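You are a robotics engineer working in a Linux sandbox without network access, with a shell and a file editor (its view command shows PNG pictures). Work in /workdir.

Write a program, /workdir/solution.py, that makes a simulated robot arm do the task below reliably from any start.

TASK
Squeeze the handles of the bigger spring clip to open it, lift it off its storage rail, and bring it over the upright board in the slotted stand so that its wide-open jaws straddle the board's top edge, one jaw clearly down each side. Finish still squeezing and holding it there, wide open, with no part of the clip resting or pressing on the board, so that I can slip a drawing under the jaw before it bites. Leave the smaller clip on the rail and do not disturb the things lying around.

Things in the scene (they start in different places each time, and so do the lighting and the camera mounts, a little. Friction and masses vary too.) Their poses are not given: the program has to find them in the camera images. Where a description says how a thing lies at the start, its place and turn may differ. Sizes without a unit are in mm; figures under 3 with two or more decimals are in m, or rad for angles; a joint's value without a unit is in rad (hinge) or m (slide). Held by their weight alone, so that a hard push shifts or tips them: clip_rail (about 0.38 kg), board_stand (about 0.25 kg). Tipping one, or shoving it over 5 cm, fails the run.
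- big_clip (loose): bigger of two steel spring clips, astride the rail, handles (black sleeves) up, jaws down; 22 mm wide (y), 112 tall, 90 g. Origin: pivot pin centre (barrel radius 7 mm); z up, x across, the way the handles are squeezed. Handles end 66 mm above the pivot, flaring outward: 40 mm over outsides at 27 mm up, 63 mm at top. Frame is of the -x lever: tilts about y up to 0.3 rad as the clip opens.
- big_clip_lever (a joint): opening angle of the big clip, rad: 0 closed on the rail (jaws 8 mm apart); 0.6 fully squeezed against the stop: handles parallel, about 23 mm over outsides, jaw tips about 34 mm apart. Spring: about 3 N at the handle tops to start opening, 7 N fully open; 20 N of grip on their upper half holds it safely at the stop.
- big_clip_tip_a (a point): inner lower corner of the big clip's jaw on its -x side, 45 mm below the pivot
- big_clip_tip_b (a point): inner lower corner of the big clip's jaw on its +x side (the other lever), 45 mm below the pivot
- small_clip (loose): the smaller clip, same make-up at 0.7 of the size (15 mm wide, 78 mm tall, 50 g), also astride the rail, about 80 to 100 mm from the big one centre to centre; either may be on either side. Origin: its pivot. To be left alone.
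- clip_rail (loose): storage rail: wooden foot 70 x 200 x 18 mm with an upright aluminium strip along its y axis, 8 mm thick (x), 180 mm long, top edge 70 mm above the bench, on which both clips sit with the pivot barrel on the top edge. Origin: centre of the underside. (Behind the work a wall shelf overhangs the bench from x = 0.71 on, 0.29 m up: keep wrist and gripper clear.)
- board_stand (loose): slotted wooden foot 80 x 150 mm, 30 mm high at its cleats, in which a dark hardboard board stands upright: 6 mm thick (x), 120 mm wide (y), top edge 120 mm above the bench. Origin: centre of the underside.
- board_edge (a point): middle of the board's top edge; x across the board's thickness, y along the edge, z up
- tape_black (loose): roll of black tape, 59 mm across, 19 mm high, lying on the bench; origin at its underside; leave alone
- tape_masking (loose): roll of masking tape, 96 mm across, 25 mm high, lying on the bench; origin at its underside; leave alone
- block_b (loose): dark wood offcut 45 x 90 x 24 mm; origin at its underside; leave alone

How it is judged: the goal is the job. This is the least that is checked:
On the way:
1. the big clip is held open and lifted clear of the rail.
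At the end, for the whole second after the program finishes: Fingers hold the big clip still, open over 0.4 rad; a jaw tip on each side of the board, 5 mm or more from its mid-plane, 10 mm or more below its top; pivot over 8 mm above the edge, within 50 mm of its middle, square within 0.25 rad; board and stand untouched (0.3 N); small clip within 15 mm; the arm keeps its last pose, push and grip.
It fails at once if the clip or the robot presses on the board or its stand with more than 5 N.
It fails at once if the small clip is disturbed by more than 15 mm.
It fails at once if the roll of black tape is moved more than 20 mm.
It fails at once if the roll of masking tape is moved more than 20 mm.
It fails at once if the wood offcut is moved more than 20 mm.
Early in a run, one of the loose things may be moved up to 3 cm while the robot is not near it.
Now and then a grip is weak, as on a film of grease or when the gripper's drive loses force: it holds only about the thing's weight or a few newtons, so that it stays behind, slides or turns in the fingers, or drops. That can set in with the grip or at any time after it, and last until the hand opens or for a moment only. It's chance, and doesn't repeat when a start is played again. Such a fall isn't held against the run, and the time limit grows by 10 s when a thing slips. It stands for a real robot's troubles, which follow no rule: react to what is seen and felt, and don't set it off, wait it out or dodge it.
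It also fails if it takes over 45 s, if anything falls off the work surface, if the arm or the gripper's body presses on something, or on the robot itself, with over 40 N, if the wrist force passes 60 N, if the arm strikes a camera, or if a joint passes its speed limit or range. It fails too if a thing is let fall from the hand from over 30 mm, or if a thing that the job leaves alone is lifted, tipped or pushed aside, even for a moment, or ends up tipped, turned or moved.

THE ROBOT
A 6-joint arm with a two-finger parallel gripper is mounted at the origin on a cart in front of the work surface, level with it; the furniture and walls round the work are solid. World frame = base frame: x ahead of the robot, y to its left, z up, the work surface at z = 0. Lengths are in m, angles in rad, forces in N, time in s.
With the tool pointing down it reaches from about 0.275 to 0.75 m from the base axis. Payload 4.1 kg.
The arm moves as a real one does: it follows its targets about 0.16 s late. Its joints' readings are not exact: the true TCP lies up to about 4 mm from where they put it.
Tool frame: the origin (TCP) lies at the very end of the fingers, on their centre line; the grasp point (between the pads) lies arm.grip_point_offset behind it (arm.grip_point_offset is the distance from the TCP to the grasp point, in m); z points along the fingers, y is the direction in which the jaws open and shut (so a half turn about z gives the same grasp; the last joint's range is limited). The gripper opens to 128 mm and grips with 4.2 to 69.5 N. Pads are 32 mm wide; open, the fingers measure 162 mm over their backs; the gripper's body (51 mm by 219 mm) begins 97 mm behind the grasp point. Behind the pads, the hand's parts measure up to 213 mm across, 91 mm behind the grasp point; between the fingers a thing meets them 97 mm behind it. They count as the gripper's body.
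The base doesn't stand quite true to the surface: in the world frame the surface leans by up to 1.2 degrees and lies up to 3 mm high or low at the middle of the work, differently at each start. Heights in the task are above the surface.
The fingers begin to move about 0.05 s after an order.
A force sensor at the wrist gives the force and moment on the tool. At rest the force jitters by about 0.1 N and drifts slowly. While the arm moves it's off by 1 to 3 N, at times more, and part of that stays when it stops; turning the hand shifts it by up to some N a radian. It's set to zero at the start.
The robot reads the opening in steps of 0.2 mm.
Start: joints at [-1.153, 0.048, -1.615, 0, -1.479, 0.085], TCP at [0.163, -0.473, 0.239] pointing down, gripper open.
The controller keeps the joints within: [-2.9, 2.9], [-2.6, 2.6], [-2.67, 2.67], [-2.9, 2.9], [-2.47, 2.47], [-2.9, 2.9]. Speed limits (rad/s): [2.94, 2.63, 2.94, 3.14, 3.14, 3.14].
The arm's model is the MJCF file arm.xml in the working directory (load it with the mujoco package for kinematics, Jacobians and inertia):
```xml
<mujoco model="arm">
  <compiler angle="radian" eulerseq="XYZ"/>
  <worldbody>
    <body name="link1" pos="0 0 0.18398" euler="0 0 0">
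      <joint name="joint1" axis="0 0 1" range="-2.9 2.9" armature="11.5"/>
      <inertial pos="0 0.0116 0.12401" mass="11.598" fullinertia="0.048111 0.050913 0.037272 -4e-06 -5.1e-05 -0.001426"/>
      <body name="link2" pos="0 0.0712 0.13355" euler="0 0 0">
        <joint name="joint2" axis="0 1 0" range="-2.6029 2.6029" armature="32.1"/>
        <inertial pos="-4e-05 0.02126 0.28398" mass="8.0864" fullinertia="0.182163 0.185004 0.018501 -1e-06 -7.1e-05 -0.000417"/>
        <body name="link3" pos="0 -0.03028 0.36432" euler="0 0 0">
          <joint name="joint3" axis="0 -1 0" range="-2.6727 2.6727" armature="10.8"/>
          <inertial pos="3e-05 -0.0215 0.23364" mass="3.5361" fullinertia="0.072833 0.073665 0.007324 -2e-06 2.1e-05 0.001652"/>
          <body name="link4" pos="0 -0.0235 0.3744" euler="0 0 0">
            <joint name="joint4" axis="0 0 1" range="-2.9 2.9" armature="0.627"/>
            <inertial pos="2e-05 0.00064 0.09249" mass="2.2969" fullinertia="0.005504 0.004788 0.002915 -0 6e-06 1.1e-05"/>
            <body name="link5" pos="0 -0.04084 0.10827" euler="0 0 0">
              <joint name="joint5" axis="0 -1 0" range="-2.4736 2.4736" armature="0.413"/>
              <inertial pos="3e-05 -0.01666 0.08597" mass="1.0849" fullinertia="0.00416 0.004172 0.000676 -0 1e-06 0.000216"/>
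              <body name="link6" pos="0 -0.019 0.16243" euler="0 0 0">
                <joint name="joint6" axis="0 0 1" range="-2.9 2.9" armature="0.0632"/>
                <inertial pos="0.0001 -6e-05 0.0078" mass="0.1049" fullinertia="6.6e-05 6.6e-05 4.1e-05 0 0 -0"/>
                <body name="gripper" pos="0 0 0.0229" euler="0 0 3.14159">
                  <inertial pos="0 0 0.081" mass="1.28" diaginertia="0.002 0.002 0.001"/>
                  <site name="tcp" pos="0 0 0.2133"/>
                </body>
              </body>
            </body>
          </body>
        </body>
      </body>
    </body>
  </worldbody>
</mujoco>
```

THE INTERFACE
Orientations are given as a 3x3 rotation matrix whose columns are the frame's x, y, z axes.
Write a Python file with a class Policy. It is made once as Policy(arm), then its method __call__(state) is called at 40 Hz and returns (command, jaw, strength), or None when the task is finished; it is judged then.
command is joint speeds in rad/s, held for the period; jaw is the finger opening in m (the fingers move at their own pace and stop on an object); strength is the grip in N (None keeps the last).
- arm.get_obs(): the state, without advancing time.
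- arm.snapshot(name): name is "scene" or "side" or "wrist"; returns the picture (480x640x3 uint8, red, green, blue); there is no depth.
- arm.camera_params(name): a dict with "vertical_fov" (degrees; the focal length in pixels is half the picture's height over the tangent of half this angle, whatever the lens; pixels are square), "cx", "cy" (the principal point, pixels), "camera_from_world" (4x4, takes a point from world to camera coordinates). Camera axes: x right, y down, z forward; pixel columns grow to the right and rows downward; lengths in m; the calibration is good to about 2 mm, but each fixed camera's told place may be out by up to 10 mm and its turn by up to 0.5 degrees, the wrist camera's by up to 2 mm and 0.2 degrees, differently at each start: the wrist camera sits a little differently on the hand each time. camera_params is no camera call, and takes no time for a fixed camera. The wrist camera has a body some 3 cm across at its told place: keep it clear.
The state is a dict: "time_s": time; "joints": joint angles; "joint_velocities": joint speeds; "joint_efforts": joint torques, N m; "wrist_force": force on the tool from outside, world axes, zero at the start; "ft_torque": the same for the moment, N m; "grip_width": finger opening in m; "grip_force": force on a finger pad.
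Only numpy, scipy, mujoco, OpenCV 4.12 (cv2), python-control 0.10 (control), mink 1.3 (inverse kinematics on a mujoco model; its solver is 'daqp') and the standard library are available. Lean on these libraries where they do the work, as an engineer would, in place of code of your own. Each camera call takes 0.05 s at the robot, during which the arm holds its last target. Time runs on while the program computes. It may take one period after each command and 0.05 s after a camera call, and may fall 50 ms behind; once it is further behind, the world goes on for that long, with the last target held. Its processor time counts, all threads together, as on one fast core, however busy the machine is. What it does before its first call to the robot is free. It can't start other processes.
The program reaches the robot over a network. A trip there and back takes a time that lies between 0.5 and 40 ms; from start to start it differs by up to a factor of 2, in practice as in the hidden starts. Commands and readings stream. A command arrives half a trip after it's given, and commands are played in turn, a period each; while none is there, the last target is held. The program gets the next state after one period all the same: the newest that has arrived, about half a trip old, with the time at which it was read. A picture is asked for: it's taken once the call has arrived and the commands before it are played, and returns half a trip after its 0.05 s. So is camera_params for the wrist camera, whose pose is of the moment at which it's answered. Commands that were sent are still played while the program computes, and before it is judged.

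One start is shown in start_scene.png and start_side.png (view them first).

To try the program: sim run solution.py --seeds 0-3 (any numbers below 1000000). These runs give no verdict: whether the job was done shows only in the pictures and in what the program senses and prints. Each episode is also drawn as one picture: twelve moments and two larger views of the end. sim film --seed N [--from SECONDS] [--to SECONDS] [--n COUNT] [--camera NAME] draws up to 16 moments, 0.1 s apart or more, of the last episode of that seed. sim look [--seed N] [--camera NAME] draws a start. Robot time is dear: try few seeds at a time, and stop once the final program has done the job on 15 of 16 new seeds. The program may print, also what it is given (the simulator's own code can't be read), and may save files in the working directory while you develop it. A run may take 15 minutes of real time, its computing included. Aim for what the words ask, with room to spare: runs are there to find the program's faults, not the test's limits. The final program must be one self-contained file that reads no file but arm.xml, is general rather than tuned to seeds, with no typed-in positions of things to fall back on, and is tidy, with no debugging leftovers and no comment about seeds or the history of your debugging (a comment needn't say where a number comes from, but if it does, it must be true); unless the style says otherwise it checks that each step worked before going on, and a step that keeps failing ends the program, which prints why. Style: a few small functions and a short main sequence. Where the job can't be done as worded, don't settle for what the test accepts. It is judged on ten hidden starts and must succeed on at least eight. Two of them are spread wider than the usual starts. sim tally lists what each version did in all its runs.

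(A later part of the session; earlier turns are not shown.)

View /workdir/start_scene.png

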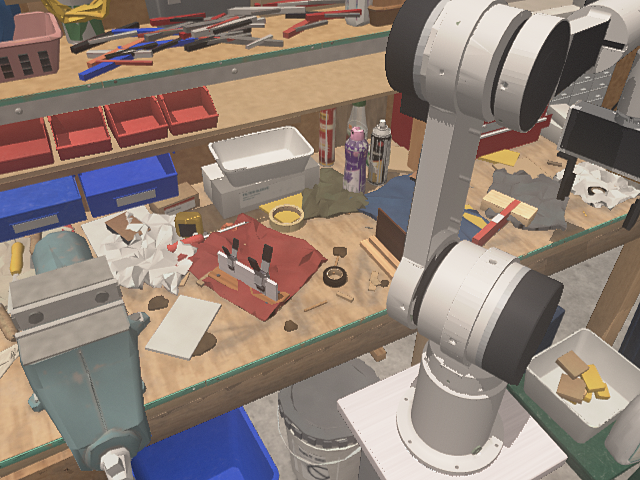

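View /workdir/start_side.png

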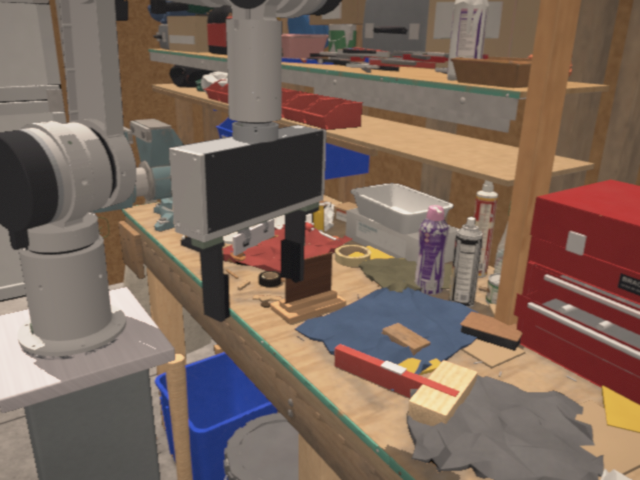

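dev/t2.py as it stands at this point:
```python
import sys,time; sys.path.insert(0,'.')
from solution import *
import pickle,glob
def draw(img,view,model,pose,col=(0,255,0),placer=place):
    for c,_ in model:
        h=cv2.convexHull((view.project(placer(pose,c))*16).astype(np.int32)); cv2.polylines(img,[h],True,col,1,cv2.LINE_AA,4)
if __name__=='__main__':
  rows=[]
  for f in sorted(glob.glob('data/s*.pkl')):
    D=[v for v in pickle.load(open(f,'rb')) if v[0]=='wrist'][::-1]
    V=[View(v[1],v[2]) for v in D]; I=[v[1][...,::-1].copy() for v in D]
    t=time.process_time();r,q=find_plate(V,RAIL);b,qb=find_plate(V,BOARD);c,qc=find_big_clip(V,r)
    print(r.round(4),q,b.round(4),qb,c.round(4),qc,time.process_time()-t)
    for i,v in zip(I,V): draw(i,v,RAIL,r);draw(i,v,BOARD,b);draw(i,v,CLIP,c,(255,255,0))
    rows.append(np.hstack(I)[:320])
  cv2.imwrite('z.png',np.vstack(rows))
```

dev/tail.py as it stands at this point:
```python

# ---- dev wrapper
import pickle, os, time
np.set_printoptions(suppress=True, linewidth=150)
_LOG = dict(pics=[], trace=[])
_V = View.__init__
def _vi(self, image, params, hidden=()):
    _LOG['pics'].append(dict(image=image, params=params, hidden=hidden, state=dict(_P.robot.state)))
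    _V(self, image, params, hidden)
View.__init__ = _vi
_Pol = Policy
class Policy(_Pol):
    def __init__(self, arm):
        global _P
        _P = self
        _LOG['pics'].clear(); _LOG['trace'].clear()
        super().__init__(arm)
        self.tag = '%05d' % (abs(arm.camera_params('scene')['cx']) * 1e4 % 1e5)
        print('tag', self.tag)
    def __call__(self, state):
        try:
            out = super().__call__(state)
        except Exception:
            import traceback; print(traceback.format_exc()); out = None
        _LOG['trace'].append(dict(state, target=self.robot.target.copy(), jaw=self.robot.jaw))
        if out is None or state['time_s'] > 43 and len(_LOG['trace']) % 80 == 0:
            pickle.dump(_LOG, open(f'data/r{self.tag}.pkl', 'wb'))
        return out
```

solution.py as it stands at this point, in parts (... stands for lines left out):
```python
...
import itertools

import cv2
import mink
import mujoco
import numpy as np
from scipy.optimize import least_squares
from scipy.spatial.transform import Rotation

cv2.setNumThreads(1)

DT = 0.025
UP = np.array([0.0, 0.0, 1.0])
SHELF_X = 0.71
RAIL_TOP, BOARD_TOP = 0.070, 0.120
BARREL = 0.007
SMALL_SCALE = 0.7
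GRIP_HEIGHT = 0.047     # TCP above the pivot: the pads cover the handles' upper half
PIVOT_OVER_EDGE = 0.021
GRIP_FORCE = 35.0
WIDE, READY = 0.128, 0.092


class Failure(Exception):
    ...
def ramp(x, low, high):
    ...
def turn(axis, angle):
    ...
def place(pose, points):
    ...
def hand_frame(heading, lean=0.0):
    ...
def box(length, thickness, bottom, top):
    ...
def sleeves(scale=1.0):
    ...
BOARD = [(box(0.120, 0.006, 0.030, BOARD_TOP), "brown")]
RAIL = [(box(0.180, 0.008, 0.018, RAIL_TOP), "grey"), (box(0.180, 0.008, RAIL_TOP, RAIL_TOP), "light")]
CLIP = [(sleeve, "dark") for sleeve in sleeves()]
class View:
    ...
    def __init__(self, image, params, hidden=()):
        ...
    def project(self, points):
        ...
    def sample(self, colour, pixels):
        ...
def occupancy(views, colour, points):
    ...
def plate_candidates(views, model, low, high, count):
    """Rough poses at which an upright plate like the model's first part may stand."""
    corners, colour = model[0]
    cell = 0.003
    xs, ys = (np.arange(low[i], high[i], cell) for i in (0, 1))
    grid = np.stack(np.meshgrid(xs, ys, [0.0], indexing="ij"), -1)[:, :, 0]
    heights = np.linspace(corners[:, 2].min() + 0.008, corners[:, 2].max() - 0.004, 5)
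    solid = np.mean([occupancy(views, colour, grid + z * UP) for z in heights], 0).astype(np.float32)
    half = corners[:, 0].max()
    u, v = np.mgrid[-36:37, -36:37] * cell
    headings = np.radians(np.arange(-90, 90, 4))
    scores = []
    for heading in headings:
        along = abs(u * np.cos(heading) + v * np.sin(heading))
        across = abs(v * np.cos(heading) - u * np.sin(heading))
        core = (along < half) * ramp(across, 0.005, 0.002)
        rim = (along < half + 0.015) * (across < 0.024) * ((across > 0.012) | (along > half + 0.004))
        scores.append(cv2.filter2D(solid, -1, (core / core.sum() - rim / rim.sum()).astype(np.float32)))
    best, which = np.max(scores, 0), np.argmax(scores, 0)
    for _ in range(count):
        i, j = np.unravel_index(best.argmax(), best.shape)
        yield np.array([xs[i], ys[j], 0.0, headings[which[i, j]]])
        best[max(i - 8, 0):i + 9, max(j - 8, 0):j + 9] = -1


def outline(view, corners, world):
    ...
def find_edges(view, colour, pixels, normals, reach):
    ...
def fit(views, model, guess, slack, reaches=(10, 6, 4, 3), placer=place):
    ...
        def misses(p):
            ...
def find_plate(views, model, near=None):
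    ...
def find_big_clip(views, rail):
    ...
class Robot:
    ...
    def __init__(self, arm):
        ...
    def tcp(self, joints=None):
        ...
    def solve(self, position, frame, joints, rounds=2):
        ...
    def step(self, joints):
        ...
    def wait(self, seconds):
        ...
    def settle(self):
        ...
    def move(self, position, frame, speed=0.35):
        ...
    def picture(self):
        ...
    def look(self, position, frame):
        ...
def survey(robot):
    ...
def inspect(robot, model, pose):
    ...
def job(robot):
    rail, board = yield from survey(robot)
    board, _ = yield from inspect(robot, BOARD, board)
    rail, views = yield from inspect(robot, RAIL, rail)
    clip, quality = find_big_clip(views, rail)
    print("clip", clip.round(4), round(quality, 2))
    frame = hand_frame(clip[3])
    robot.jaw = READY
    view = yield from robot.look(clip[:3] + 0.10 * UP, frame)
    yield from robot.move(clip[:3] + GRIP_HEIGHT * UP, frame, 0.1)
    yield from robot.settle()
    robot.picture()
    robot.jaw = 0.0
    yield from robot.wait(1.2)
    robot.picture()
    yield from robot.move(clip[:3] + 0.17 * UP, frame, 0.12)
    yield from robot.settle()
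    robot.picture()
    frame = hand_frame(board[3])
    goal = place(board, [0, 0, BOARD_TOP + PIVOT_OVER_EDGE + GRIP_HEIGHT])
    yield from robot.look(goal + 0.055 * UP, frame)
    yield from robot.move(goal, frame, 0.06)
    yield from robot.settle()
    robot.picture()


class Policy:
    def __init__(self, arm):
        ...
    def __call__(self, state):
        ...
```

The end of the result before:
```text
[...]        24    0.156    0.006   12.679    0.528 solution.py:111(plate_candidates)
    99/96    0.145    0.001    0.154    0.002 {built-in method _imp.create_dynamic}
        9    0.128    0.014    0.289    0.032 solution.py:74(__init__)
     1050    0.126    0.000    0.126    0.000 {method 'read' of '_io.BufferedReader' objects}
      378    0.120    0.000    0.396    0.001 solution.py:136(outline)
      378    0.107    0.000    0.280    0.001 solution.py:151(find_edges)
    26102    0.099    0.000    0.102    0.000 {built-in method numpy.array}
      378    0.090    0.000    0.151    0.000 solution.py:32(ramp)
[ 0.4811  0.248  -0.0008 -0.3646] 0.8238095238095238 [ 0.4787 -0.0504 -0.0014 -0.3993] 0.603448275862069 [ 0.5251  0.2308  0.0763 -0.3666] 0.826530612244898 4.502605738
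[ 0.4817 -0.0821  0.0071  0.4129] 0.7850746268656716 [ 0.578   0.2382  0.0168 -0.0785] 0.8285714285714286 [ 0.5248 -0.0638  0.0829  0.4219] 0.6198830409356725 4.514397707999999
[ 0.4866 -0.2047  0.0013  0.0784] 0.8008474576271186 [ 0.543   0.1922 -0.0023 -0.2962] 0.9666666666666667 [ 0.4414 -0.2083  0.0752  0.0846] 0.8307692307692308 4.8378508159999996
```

```bash
cd /workdir; python - <<'E'
s=open('solution.py').read()
a=s.index("    u, v = np.mgrid[-36"); b=s.index("    best, which =")
s=s[:a]+'''    u, v = np.mgrid[-27:28, -27:28] * cell
    headings = np.radians(np.arange(-90, 90, 5))
    kernels = []
    for heading in headings:
        along = abs(u * np.cos(heading) + v * np.sin(heading))
        across = abs(v * np.cos(heading) - u * np.sin(heading))
        core = (along < half) * ramp(across, 0.005, 0.002)
        rim = (along < half + 0.015) * (across < 0.024) * ((across > 0.012) | (along > half + 0.004))
        kernels.append(core / core.sum() - rim / rim.sum())
    scores = fftconvolve(solid[None], np.float32(kernels), axes=(1, 2))[:, 27:-27, 27:-27]
'''+s[b:]
s=s.replace("cell = 0.003","cell = 0.004").replace("from scipy.spatial","from scipy.signal import fftconvolve\nfrom scipy.spatial").replace("max(i - 8, 0):i + 9, max(j - 8, 0):j + 9","max(i - 6, 0):i + 7, max(j - 6, 0):j + 7")
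open('solution.py','w').write(s)
E
python dev/t2.py; cat > dev/go.sh <<'E'
cat solution.py dev/tail.py $2 > dev/run.py; sim run dev/run.py --seeds $1
E
bash dev/go.sh 3-4
```

```text
[ 0.4811  0.248  -0.0009 -0.3645] 0.8285714285714286 [ 0.4787 -0.0504 -0.0014 -0.3996] 0.603448275862069 [ 0.5251  0.2308  0.0762 -0.3665] 0.8163265306122449 1.2937011550000004
[ 0.4817 -0.0821  0.0071  0.4129] 0.7820895522388059 [ 0.578   0.2382  0.0168 -0.0785] 0.8285714285714286 [ 0.5247 -0.0638  0.0829  0.4248] 0.6257309941520468 1.0400033560000006
[ 0.4866 -0.2047  0.0013  0.0784] 0.8008474576271186 [ 0.543   0.1922 -0.0023 -0.2962] 0.9666666666666667 [ 0.4414 -0.2083  0.0752  0.0846] 0.8307692307692308 0.8851796580000002
seed 3: ran (17.52 s, 0.28 s of it while the program computed)
  peaks (forces smoothed over 0.04 s; joint_speed as a share of its limit): {'wrist_N': 20.87, 'joint_speed': 0.57}
  printed:
    tag 53747
    survey [ 0.4866 -0.2053  0.0014  0.0778] 0.77 [ 0.5438  0.1918 -0.0028 -0.299 ] 0.78
    inspect [ 0.5441  0.192  -0.004  -0.2977] 0.91
    inspect [ 0.4861 -0.2045 -0.0013  0.0808] 0.77
    clip [ 0.4412 -0.2088  0.0756  0.0803] 0.79
seed 4: ran (17.75 s, 0.38 s of it while the program computed)
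  peaks (forces smoothed over 0.04 s; joint_speed as a share of its limit): {'wrist_N': 18.23, 'joint_speed': 0.46}
  printed:
    tag 53747
    survey [ 0.4472  0.1819 -0.0015 -0.3739] 0.81 [ 0.5084 -0.0958  0.0025 -0.2826] 0.74
    inspect [ 0.5271 -0.1029  0.0009 -0.2798] 0.95
    inspect [ 0.4484  0.1825  0.0004 -0.3689] 0.82
    clip [ 0.4871  0.1682  0.0745 -0.3598] 0.64
seed 3 drawn, picture: /workdir/pics/film_6_3.png
seed 4 drawn, picture: /workdir/pics/film_6_4.png
2 run
```

```bash
cd /workdir; sed -i "s/abs(arm.camera_params('scene')\['cx'\]) \* 1e4/abs(arm.camera_params('scene')['camera_from_world'][0][3]) * 1e7/" dev/tail.py
cat > dev/show.py <<'E'
import sys,pickle,numpy as np,cv2,mujoco
import matplotlib; matplotlib.use('Agg'); import matplotlib.pyplot as plt
L=pickle.load(open(f'data/r{sys.argv[1]}.pkl','rb')); a=int(sys.argv[2]) if len(sys.argv)>2 else 4
b=int(sys.argv[3]) if len(sys.argv)>3 else 99
I=[p['image'][...,::-1].copy() for p in L['pics'][a:b]]
for k,(i,p) in enumerate(zip(I,L['pics'][a:])): cv2.putText(i,'%d t=%.1f'%(k+a,p['state']['time_s']),(5,470),0,.7,(0,255,255),2)
while len(I)%3: I.append(I[0]*0)
cv2.imwrite('m.png',np.vstack([np.hstack(I[k:k+3]) for k in range(0,len(I),3)]))
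T=L['trace'];g=lambda k:np.array([s[k] for s in T]);t=g('time_s')
m=mujoco.MjModel.from_xml_path('arm.xml');d=mujoco.MjData(m)
def fk(q): d.qpos[:]=q;mujoco.mj_kinematics(m,d);return d.site_xpos[0].copy()
P=np.array([fk(q) for q in g('joints')]);Q=np.array([fk(q) for q in g('target')])
f,ax=plt.subplots(6,figsize=(14,12),sharex=True)
ax[0].plot(t,P);ax[1].plot(t,(P-Q)*1e3);ax[1].set_ylim(-4,4);ax[2].plot(t,g('wrist_force'));ax[3].plot(t,g('ft_torque'));ax[4].plot(t,g('grip_width')*1e3);ax[4].set_ylim(0,70);ax[5].plot(t,g('grip_force'))
for x in ax:x.grid()
plt.tight_layout();plt.savefig('z.png',dpi=90)
E
python dev/show.py 53747 5
```

View /workdir/m.png

View /workdir/z.png

View /workdir/pics/film_6_4.png

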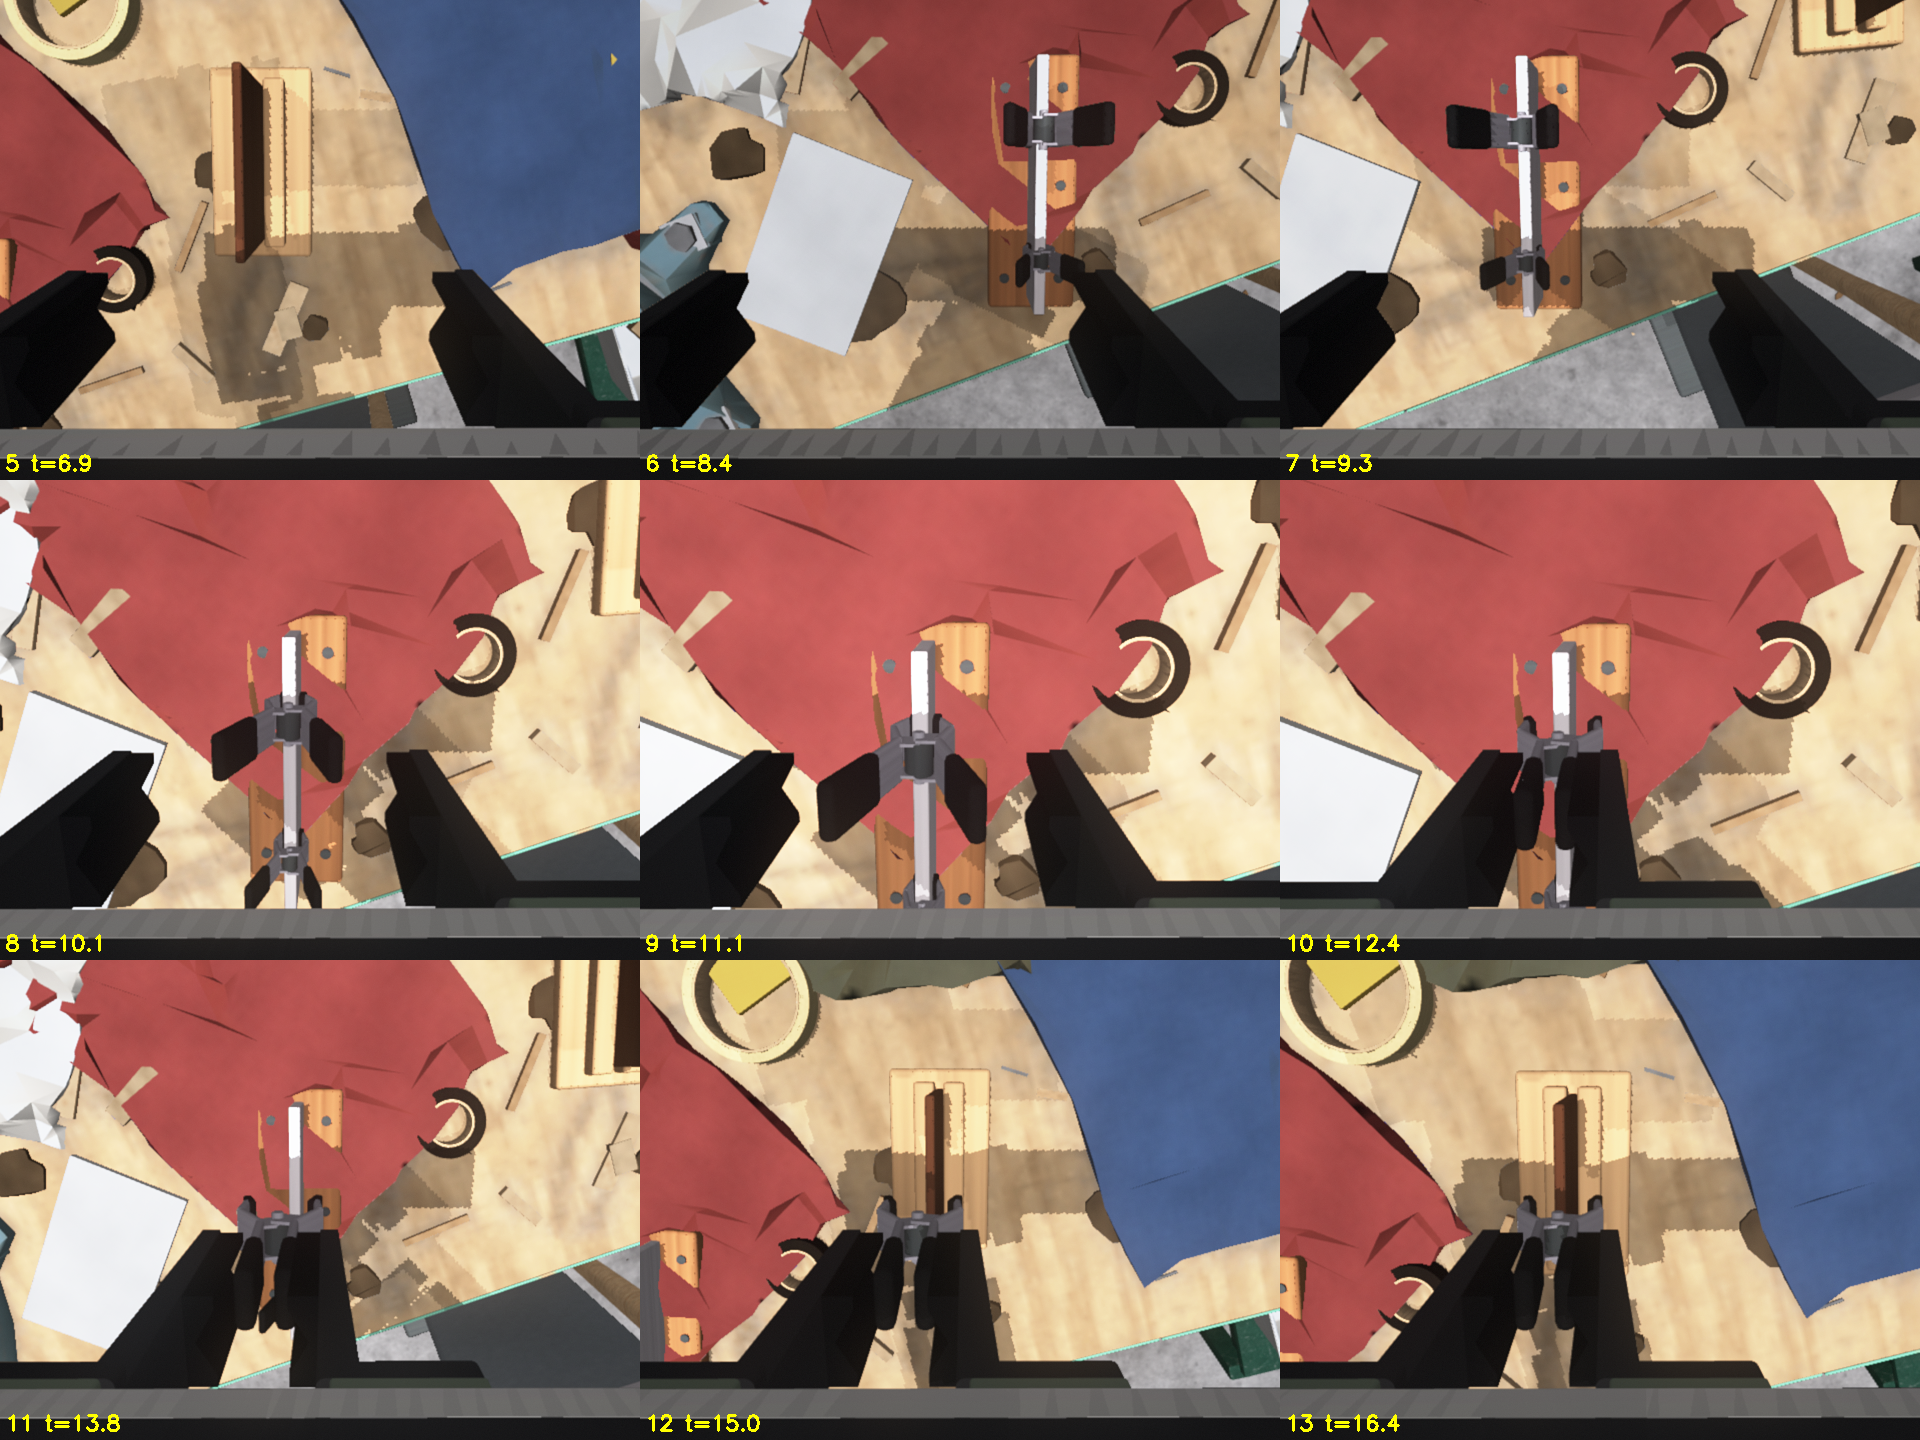

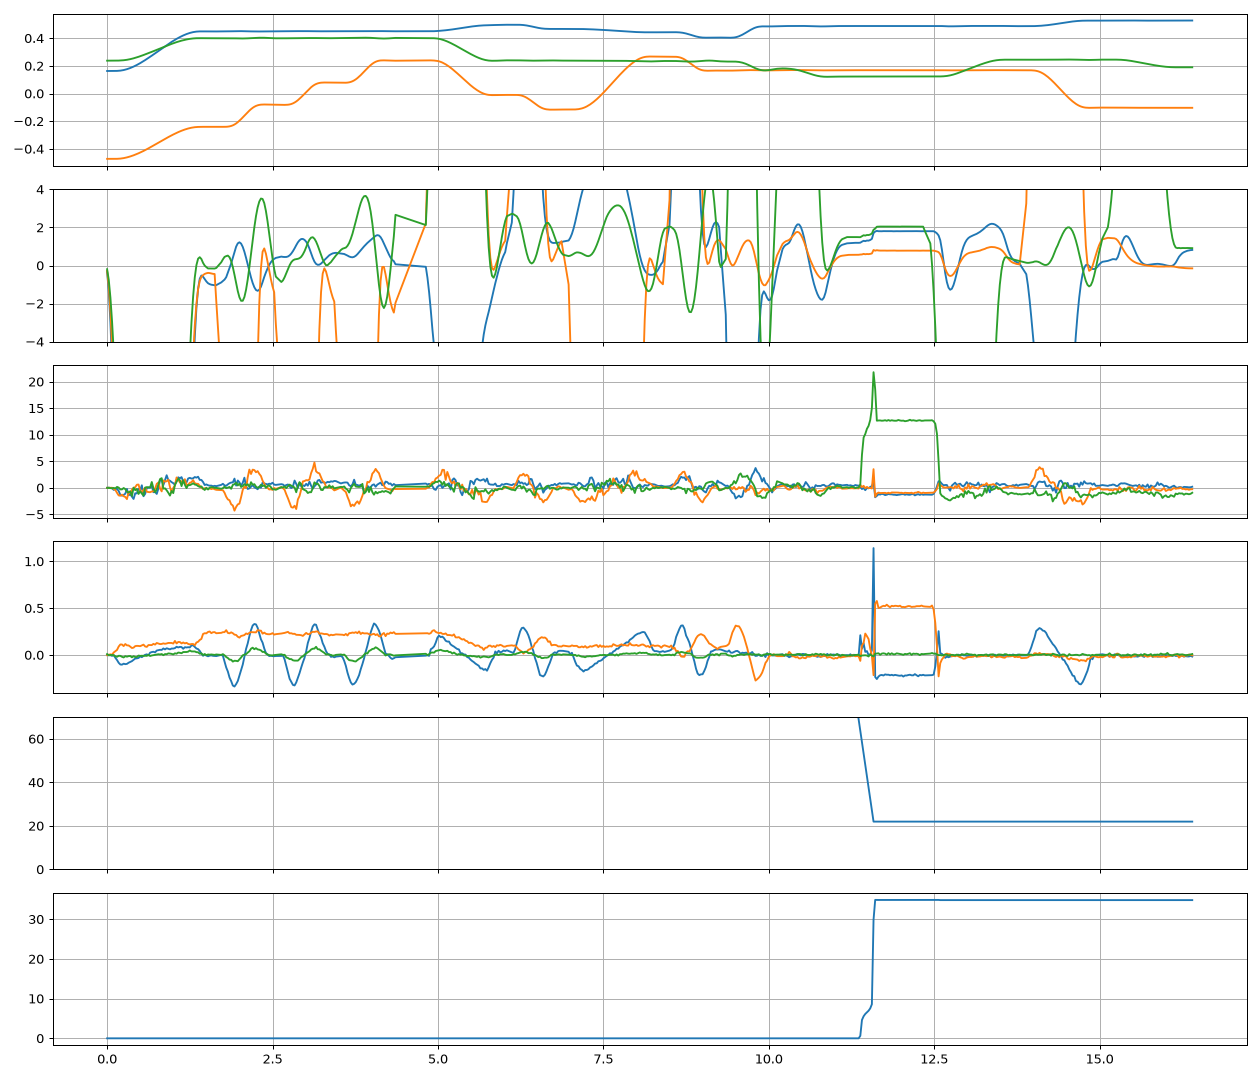

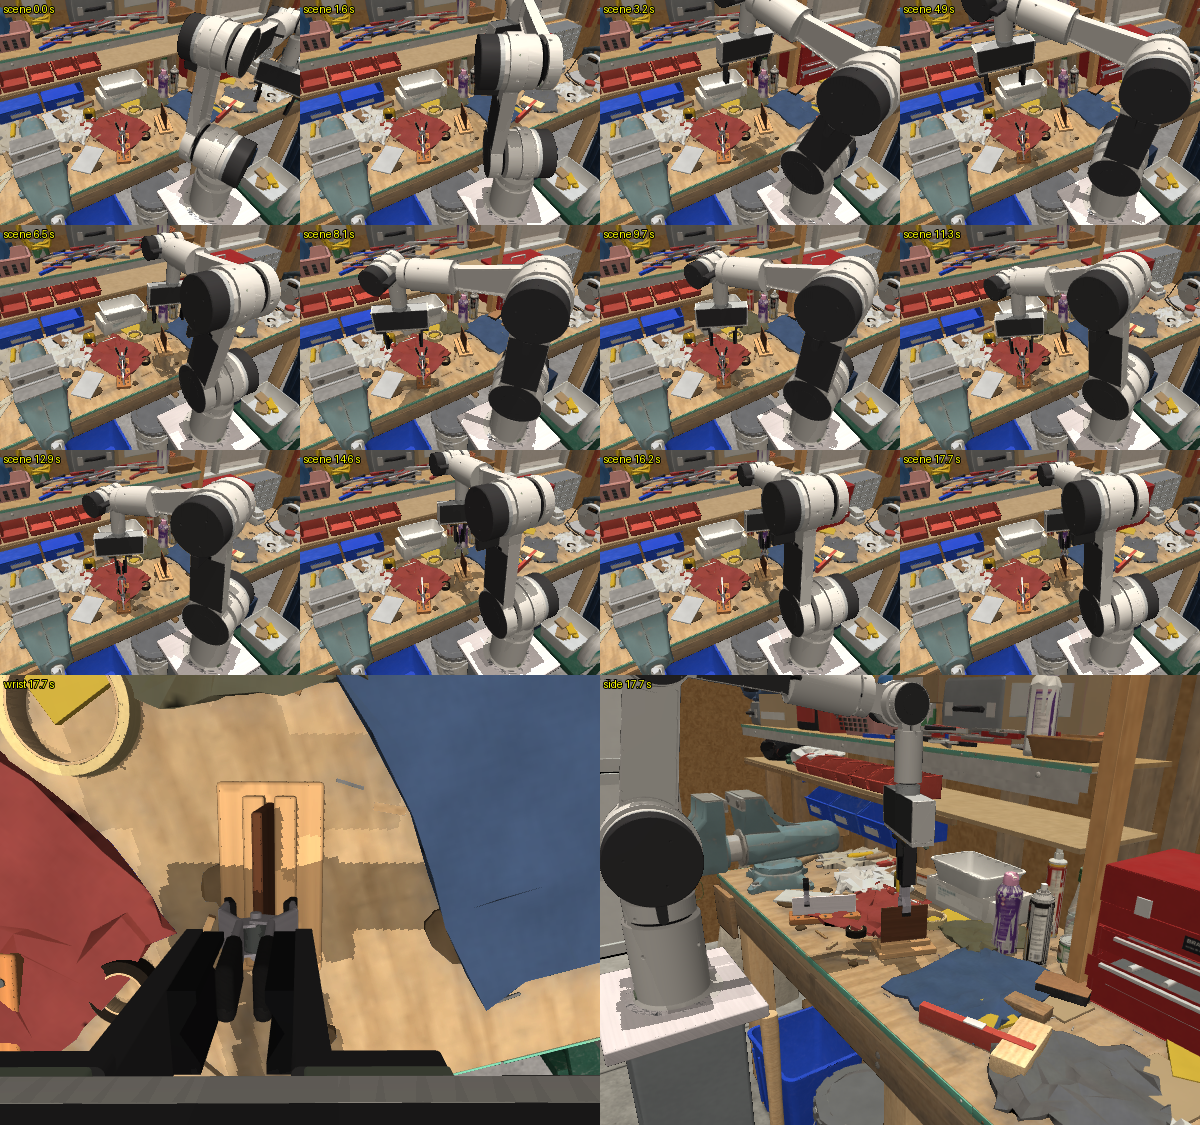

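```bash
cd /workdir; python - <<'E'
s=open('solution.py').read()
s=s.replace('''    yield from robot.move(clip[:3] + GRIP_HEIGHT * UP, frame, 0.1)
    yield from robot.settle()
    robot.picture()
    robot.jaw = 0.0
    yield from robot.wait(1.2)
''','''    yield from robot.move(clip[:3] + (GRIP_HEIGHT - 0.006) * UP, frame, 0.1)
    robot.jaw = 0.066
    yield from robot.settle()
    for i, command in enumerate(robot.move(clip[:3] + GRIP_HEIGHT * UP, frame, 0.01)):
        robot.jaw = 0.066 - 0.002 * i
        yield command
    robot.jaw = 0.0
    yield from robot.wait(0.4)
''').replace("GRIP_HEIGHT = 0.047","GRIP_HEIGHT = 0.050")
s=s.replace('''    yield from robot.settle()
    robot.picture()


class Policy''','''    yield from robot.settle()
    robot.picture()
    print("width", robot.state["grip_width"], robot.state["grip_force"])


class Policy''')
open('solution.py','w').write(s)
E
rm data/r53747.pkl; bash dev/go.sh 5-12
```

```text
seed 5: ran (16.47 s, 0.38 s of it while the program computed)
  peaks (forces smoothed over 0.04 s; joint_speed as a share of its limit): {'wrist_N': 11.52, 'joint_speed': 0.47}
  printed:
    tag 97315
    survey [ 0.5082 -0.1184  0.0002 -0.1905] 0.84 [ 0.5749  0.0994 -0.0036 -0.409 ] 0.92
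    inspect [ 0.5488  0.1109 -0.0036 -0.4049] 0.97
    inspect [ 0.5075 -0.1171 -0.0009 -0.1865] 0.84
    clip [ 0.462  -0.1097  0.076  -0.1869] 0.72
    width 0.02242 33.62320304241791
seed 6: ran (18.49 s, 0.43 s of it while the program computed)
  peaks (forces smoothed over 0.04 s; joint_speed as a share of its limit): {'wrist_N': 8.37, 'joint_speed': 0.5}
  printed:
    tag 56320
    survey [ 0.5634  0.1694  0.0027 -0.1126] 0.84 [ 0.5597 -0.2164  0.0044 -0.1483] 0.86
    inspect [ 0.5832 -0.2179  0.0019 -0.1438] 0.88
    inspect [ 0.5658  0.1698  0.0051 -0.1059] 0.86
    clip [ 0.6087  0.1654  0.078  -0.0931] 0.66
    width 0.021712 34.44621432893655
seed 7: ran (17.42 s, 0.28 s of it while the program computed)
  peaks (forces smoothed over 0.04 s; joint_speed as a share of its limit): {'wrist_N': 11.0, 'joint_speed': 0.45}
  printed:
    tag 87461
    survey [ 0.5099 -0.2517  0.0019 -0.2419] 0.83 [0.5097 0.2193 0.01   0.3023] 0.91
    inspect [0.5    0.2164 0.0051 0.2985] 0.95
    inspect [ 0.5088 -0.2501  0.0007 -0.2393] 0.82
    clip [ 0.4663 -0.2413  0.0776 -0.2382] 0.78
    width 0.022184 33.82900515203801
seed 8: ran (19.39 s, 0.23 s of it while the program computed)
  peaks (forces smoothed over 0.04 s; joint_speed as a share of its limit): {'wrist_N': 12.03, 'joint_speed': 0.45}
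  printed:
    tag 12968
    survey [ 0.4601  0.2717 -0.0006  0.2595] 0.87 [ 0.5712 -0.2715 -0.0085 -0.1119] 0.79
    inspect [ 0.5696 -0.2658 -0.0006 -0.1113] 0.86
    inspect [0.462  0.2731 0.0017 0.2636] 0.85
    clip [0.4211 0.262  0.0775 0.2638] 0.68
    width 0.021476 34.65090475303003
seed 9: ran (16.64 s, 0.62 s of it while the program computed)
  peaks (forces smoothed over 0.04 s; joint_speed as a share of its limit): {'wrist_N': 7.7, 'joint_speed': 0.49}
  printed:
    tag 26481
    survey [ 0.5431 -0.1418  0.0072  0.2536] 0.81 [0.4762 0.0541 0.001  0.381 ] 0.84
    inspect [ 0.4778  0.0564 -0.001   0.3874] 0.99
    inspect [ 0.5442 -0.1407  0.0035  0.2564] 0.85
    clip [ 0.584  -0.1298  0.0766  0.2598] 0.75
    width 0.022184 34.02650453798344
seed 10: stopped at 12.48 s: the arm or the gripper's body pressed on something with over 40 N (12.48 s, 0.54 s of it while the program computed)
  peaks (forces smoothed over 0.04 s; joint_speed as a share of its limit): {'wrist_N': 45.55, 'joint_speed': 0.54}
  printed:
    tag 00846
    survey [0.3157 0.0617 0.0337 1.5646] 0.48 [ 0.4616 -0.1926  0.0037  0.3231] 0.91
    inspect [ 0.4674 -0.2124 -0.0003  0.3135] 1.0
    inspect [ 0.1711  0.1157 -0.0097 -1.5585] 0.08
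    clip [ 0.177   0.0249  0.0673 -1.5586] 0.03
seed 11: ran (18.01 s, 0.23 s of it while the program computed)
  peaks (forces smoothed over 0.04 s; joint_speed as a share of its limit): {'wrist_N': 9.93, 'joint_speed': 0.46}
  printed:
    tag 17791
    survey [ 0.4806  0.1754 -0.0102 -0.4223] 0.81 [ 0.4908 -0.1996 -0.0027 -0.3317] 0.97
    inspect [ 0.4813 -0.171  -0.0043 -0.326 ] 0.99
    inspect [ 0.4805  0.1773 -0.0079 -0.4187] 0.83
    clip [ 0.5249  0.1579  0.0678 -0.4073] 0.67
    width 0.021948 34.444245325148586
seed 12: stopped at 10.38 s: the arm or the gripper's body pressed on something with over 40 N (10.38 s, 0.29 s of it while the program computed)
  peaks (forces smoothed over 0.04 s; joint_speed as a share of its limit): {'wrist_N': 33.93, 'joint_speed': 0.66}
  printed:
    tag 79213
    survey [0.3184 0.0556 0.0338 1.5669] 0.41 [ 0.556   0.2284 -0.008  -0.3425] 0.76
    inspect [ 0.5557  0.2278 -0.0035 -0.3384] 0.98
    inspect [ 0.1738  0.1094 -0.0009  1.4476] 0.04
    clip [0.1663 0.0406 0.0761 1.4477] 0.11
seed 5 drawn, picture: /workdir/pics/film_14_5.png
seed 6 drawn, picture: /workdir/pics/film_14_6.png
seed 7 drawn, picture: /workdir/pics/film_14_7.png
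seed 8 drawn, picture: /workdir/pics/film_14_8.png
seed 9 drawn, picture: /workdir/pics/film_14_9.png
seed 10 drawn, picture: /workdir/pics/film_14_10.png
seed 11 drawn, picture: /workdir/pics/film_14_11.png
seed 12 drawn, picture: /workdir/pics/film_14_12.png
8 run
```

```bash
cd /workdir; python - <<'E'
import sys; sys.path[:0]=['.','dev']
from t2 import *
rows=[]
for tag in ['00846','79213']:
    L=pickle.load(open(f'data/r{tag}.pkl','rb'))['pics'][:4][::-1]
    V=[View(p['image'],p['params'],p['hidden']) for p in L]
    rows.append(np.hstack([p['image'][...,::-1] for p in L]))
    rows.append(np.hstack([np.nan_to_num(np.dstack([v.maps['grey'],v.maps['dark'],v.maps['brown']]),nan=.5)*255 for v in V]).astype(np.uint8))
    for g in plate_candidates(V,RAIL,(.22,-.5),(.78,.5),8): print(g,fit(V,RAIL,g,np.array([0.02, 0.02, 0.005, 0.2])))
cv2.imwrite('z.png',cv2.resize(np.vstack(rows),None,fx=.75,fy=.75))
E
```

View /workdir/z.png

```text
Traceback (most recent call last):
  File "<stdin>", line 5, in <module>
FileNotFoundError: [Errno 2] No such file or directory: 'data/r00846.pkl'
```

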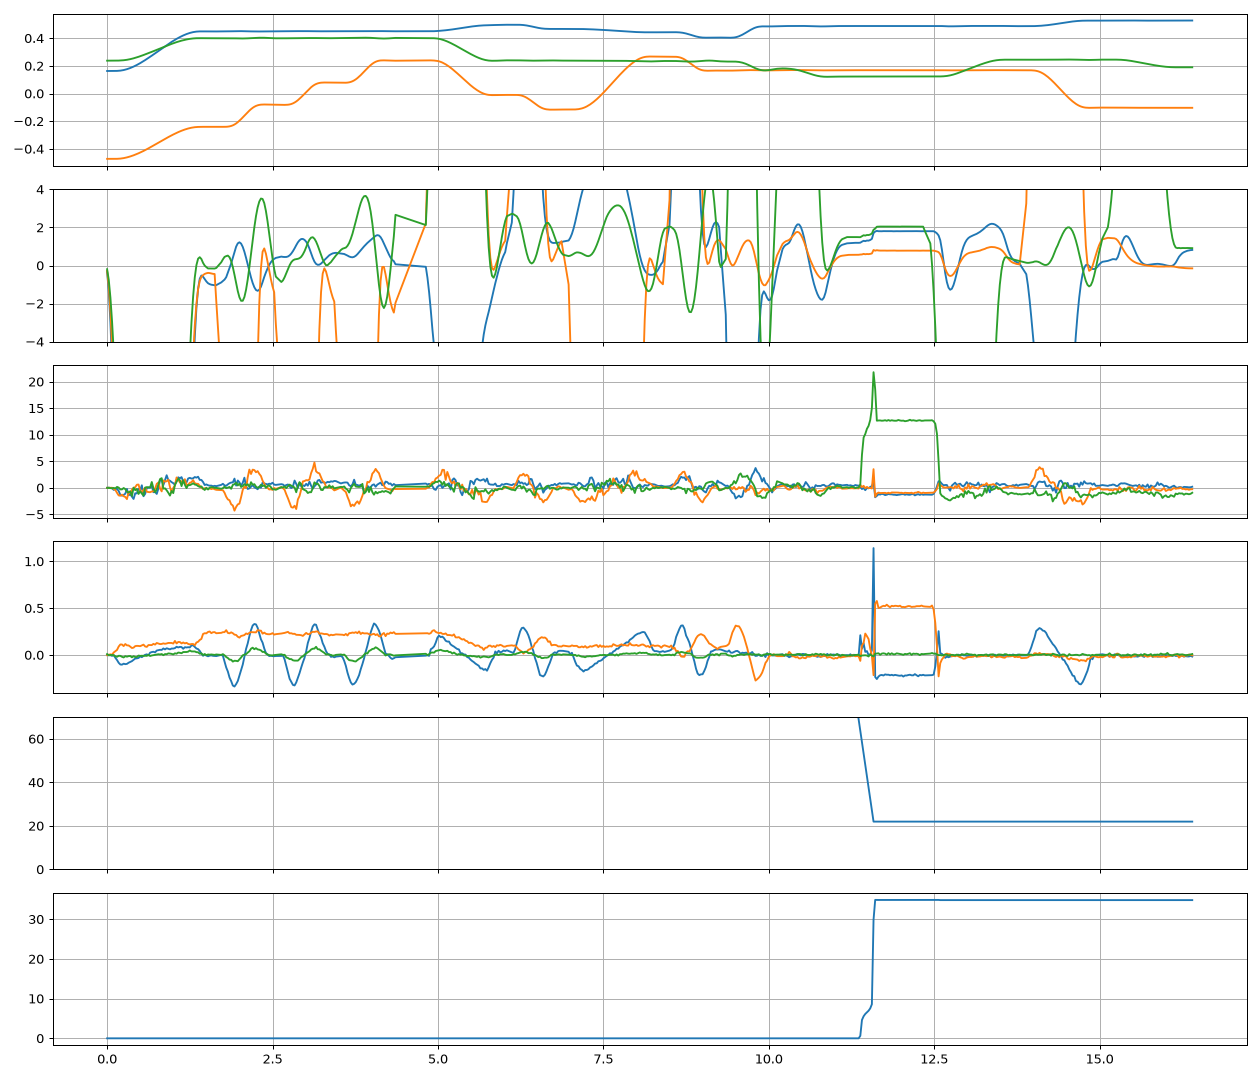

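```bash
cd /workdir; cat > dev/tail.py <<'E'

# ---- dev wrapper
import pickle, os, time
np.set_printoptions(suppress=True, linewidth=150)
_V = View.__init__
def _put(kind, item):
    pickle.dump((kind, item), _P.log); _P.log.flush()
def _vi(self, image, params, hidden=()):
    _put('pics', dict(image=image, params=params, hidden=hidden, state=dict(_P.robot.state)))
    _V(self, image, params, hidden)
View.__init__ = _vi
_Pol = Policy
class Policy(_Pol):
    def __init__(self, arm):
        global _P
        _P = self
        super().__init__(arm)
        self.tag = '%05d' % (abs(arm.camera_params('scene')['camera_from_world'][0][3]) * 1e7 % 1e5)
        self.log = open(f'data/l{self.tag}.pkl', 'wb')
        print('tag', self.tag)
    def __call__(self, state):
        try:
            out = super().__call__(state)
        except Exception:
            import traceback; print(traceback.format_exc()); out = None
        _put('trace', dict(state, target=self.robot.target.copy(), jaw=self.robot.jaw))
        return out
E
cat > dev/lg.py <<'E'
import pickle,os,glob
def load(tag):
    if not os.path.exists(f'data/l{tag}.pkl'): return pickle.load(open(f'data/r{tag}.pkl','rb'))
    L=dict(pics=[],trace=[]);f=open(f'data/l{tag}.pkl','rb')
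    while True:
        try: k,v=pickle.load(f); L[k].append(v)
        except EOFError: return L
def tags(): return sorted({f[6:11] for f in glob.glob('data/[lr]*.pkl')})
E
sed -i "s|^L=pickle.load(open(f'data/r{sys.argv\[1\]}.pkl','rb'))|from lg import load; L=load(sys.argv[1])|" dev/show.py
cat > dev/surv.py <<'E'
def job(robot):
    yield from survey(robot)
E
bash dev/go.sh 10,12,13,14,15,16 dev/surv.py | grep -v -e peaks -e printed -e drawn
cat > dev/t3.py <<'E'
import sys; sys.path[:0]=['.','dev']
from t2 import *
from lg import *
rows=[]
for tag in sys.argv[1:]:
    L=load(tag)['pics'][:4][::-1]
    V=[View(p['image'],p['params'],p['hidden']) for p in L]
    rows.append(np.hstack([p['image'][...,::-1] for p in L]))
    rows.append(np.hstack([np.nan_to_num(np.dstack([v.maps['grey'],v.maps['dark'],v.maps['brown']]),nan=.5)*255 for v in V]).astype(np.uint8))
    for g in plate_candidates(V,RAIL,(.22,-.5),(.78,.5),8): print(g,fit(V,RAIL,g,np.array([0.02, 0.02, 0.005, 0.2])))
cv2.imwrite('z.png',cv2.resize(np.vstack(rows),None,fx=.75,fy=.75))
E
python dev/t3.py 00846 79213
```

View /workdir/z.png

```text
seed 10: ran (6.12 s, 0.42 s of it while the program computed)
    tag 00846
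    survey [0.3157 0.0617 0.0337 1.5646] 0.48 [ 0.4616 -0.1926  0.0037  0.3231] 0.91
seed 12: ran (6.17 s, 0.47 s of it while the program computed)
    tag 79213
    survey [0.3184 0.0556 0.0338 1.5669] 0.41 [ 0.556   0.2284 -0.008  -0.3425] 0.76
seed 13: ran (6.1 s, 0.39 s of it while the program computed)
    tag 95757
    survey [ 0.5326 -0.0193  0.0026 -0.2114] 0.78 [ 0.5818  0.3176 -0.0031 -0.4524] 0.98
seed 14: ran (6.21 s, 0.49 s of it while the program computed)
    tag 52135
    survey [ 0.549  -0.2944  0.0096  0.3257] 0.84 [0.6356 0.0785 0.0129 0.1854] 0.58
seed 15: ran (6.0 s, 0.28 s of it while the program computed)
    tag 87836
    survey [ 0.534   0.1632 -0.0016 -0.4083] 0.82 [ 0.4463 -0.1937 -0.0022 -0.1328] 0.91
seed 16: ran (6.07 s, 0.37 s of it while the program computed)
    tag 44379
    survey [0.3163 0.0564 0.0365 1.5628] 0.49 [0.4092 0.1259 0.0006 0.3183] 0.95
6 run
[ 0.308       0.06        0.         -1.57079633] (array([ 0.31571739,  0.06166363,  0.03370474, -1.57694809]), np.float64(0.4807692307692308))
[ 0.308       0.204       0.         -1.57079633] (array([ 0.30978531,  0.19339509,  0.01121957, -1.57508545]), np.float64(0.48))
[ 0.308       0.092       0.         -1.57079633] (array([ 0.30614251,  0.09363893,  0.00161943, -1.58301253]), np.float64(0.415929203539823))
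[ 0.484       0.26        0.         -0.34906585] (array([ 0.48912373,  0.25752257, -0.00059293, -0.31329911]), np.float64(0.8))
[ 0.308       0.176       0.         -1.57079633] (array([ 0.30712362,  0.19353341,  0.00260191, -1.57515023]), np.float64(0.47572815533980584))
[ 0.308       0.12        0.         -1.57079633] (array([ 0.30711088,  0.12944808,  0.00465205, -1.5821514 ]), np.float64(0.4563106796116505))
[ 0.308       0.232       0.         -1.57079633] (array([ 0.32074945,  0.23211555,  0.04720482, -1.56993619]), np.float64(0.5571428571428572))
[ 0.308       0.148       0.         -1.57079633] (array([ 0.30660128,  0.16505705,  0.00207368, -1.58213974]), np.float64(0.44761904761904764))
[ 0.308       0.056       0.         -1.57079633] (array([ 0.31835949,  0.05556883,  0.03378493, -1.57464935]), np.float64(0.4146341463414634))
[ 0.308       0.088       0.         -1.57079633] (array([ 0.31009375,  0.10097836,  0.00558933, -1.58192782]), np.float64(0.37410071942446044))
[ 0.308      -0.02        0.         -1.57079633] (array([ 0.31844285, -0.02192903,  0.0363581 , -1.58354593]), np.float64(0.3602941176470588))
[ 0.308       0.208       0.         -1.57079633] (array([ 3.09936823e-01,  2.11419557e-01,  1.29241365e-03, -1.57657944e+00]), np.float64(0.38181818181818183))
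[ 0.308       0.116       0.         -1.57079633] (array([ 0.31343803,  0.1243601 ,  0.01611939, -1.58653454]), np.float64(0.34558823529411764))
[ 0.308       0.144       0.         -1.57079633] (array([ 0.30959755,  0.15902903,  0.0022986 , -1.58758663]), np.float64(0.32413793103448274))
[ 0.308       0.172       0.         -1.57079633] (array([ 0.31443702,  0.18490845,  0.01695517, -1.58003139]), np.float64(0.35507246376811596))
[ 0.308      -0.088       0.         -1.57079633] (array([ 0.30692511, -0.08867894,  0.00172727, -1.58106347]), np.float64(0.35294117647058826))
```

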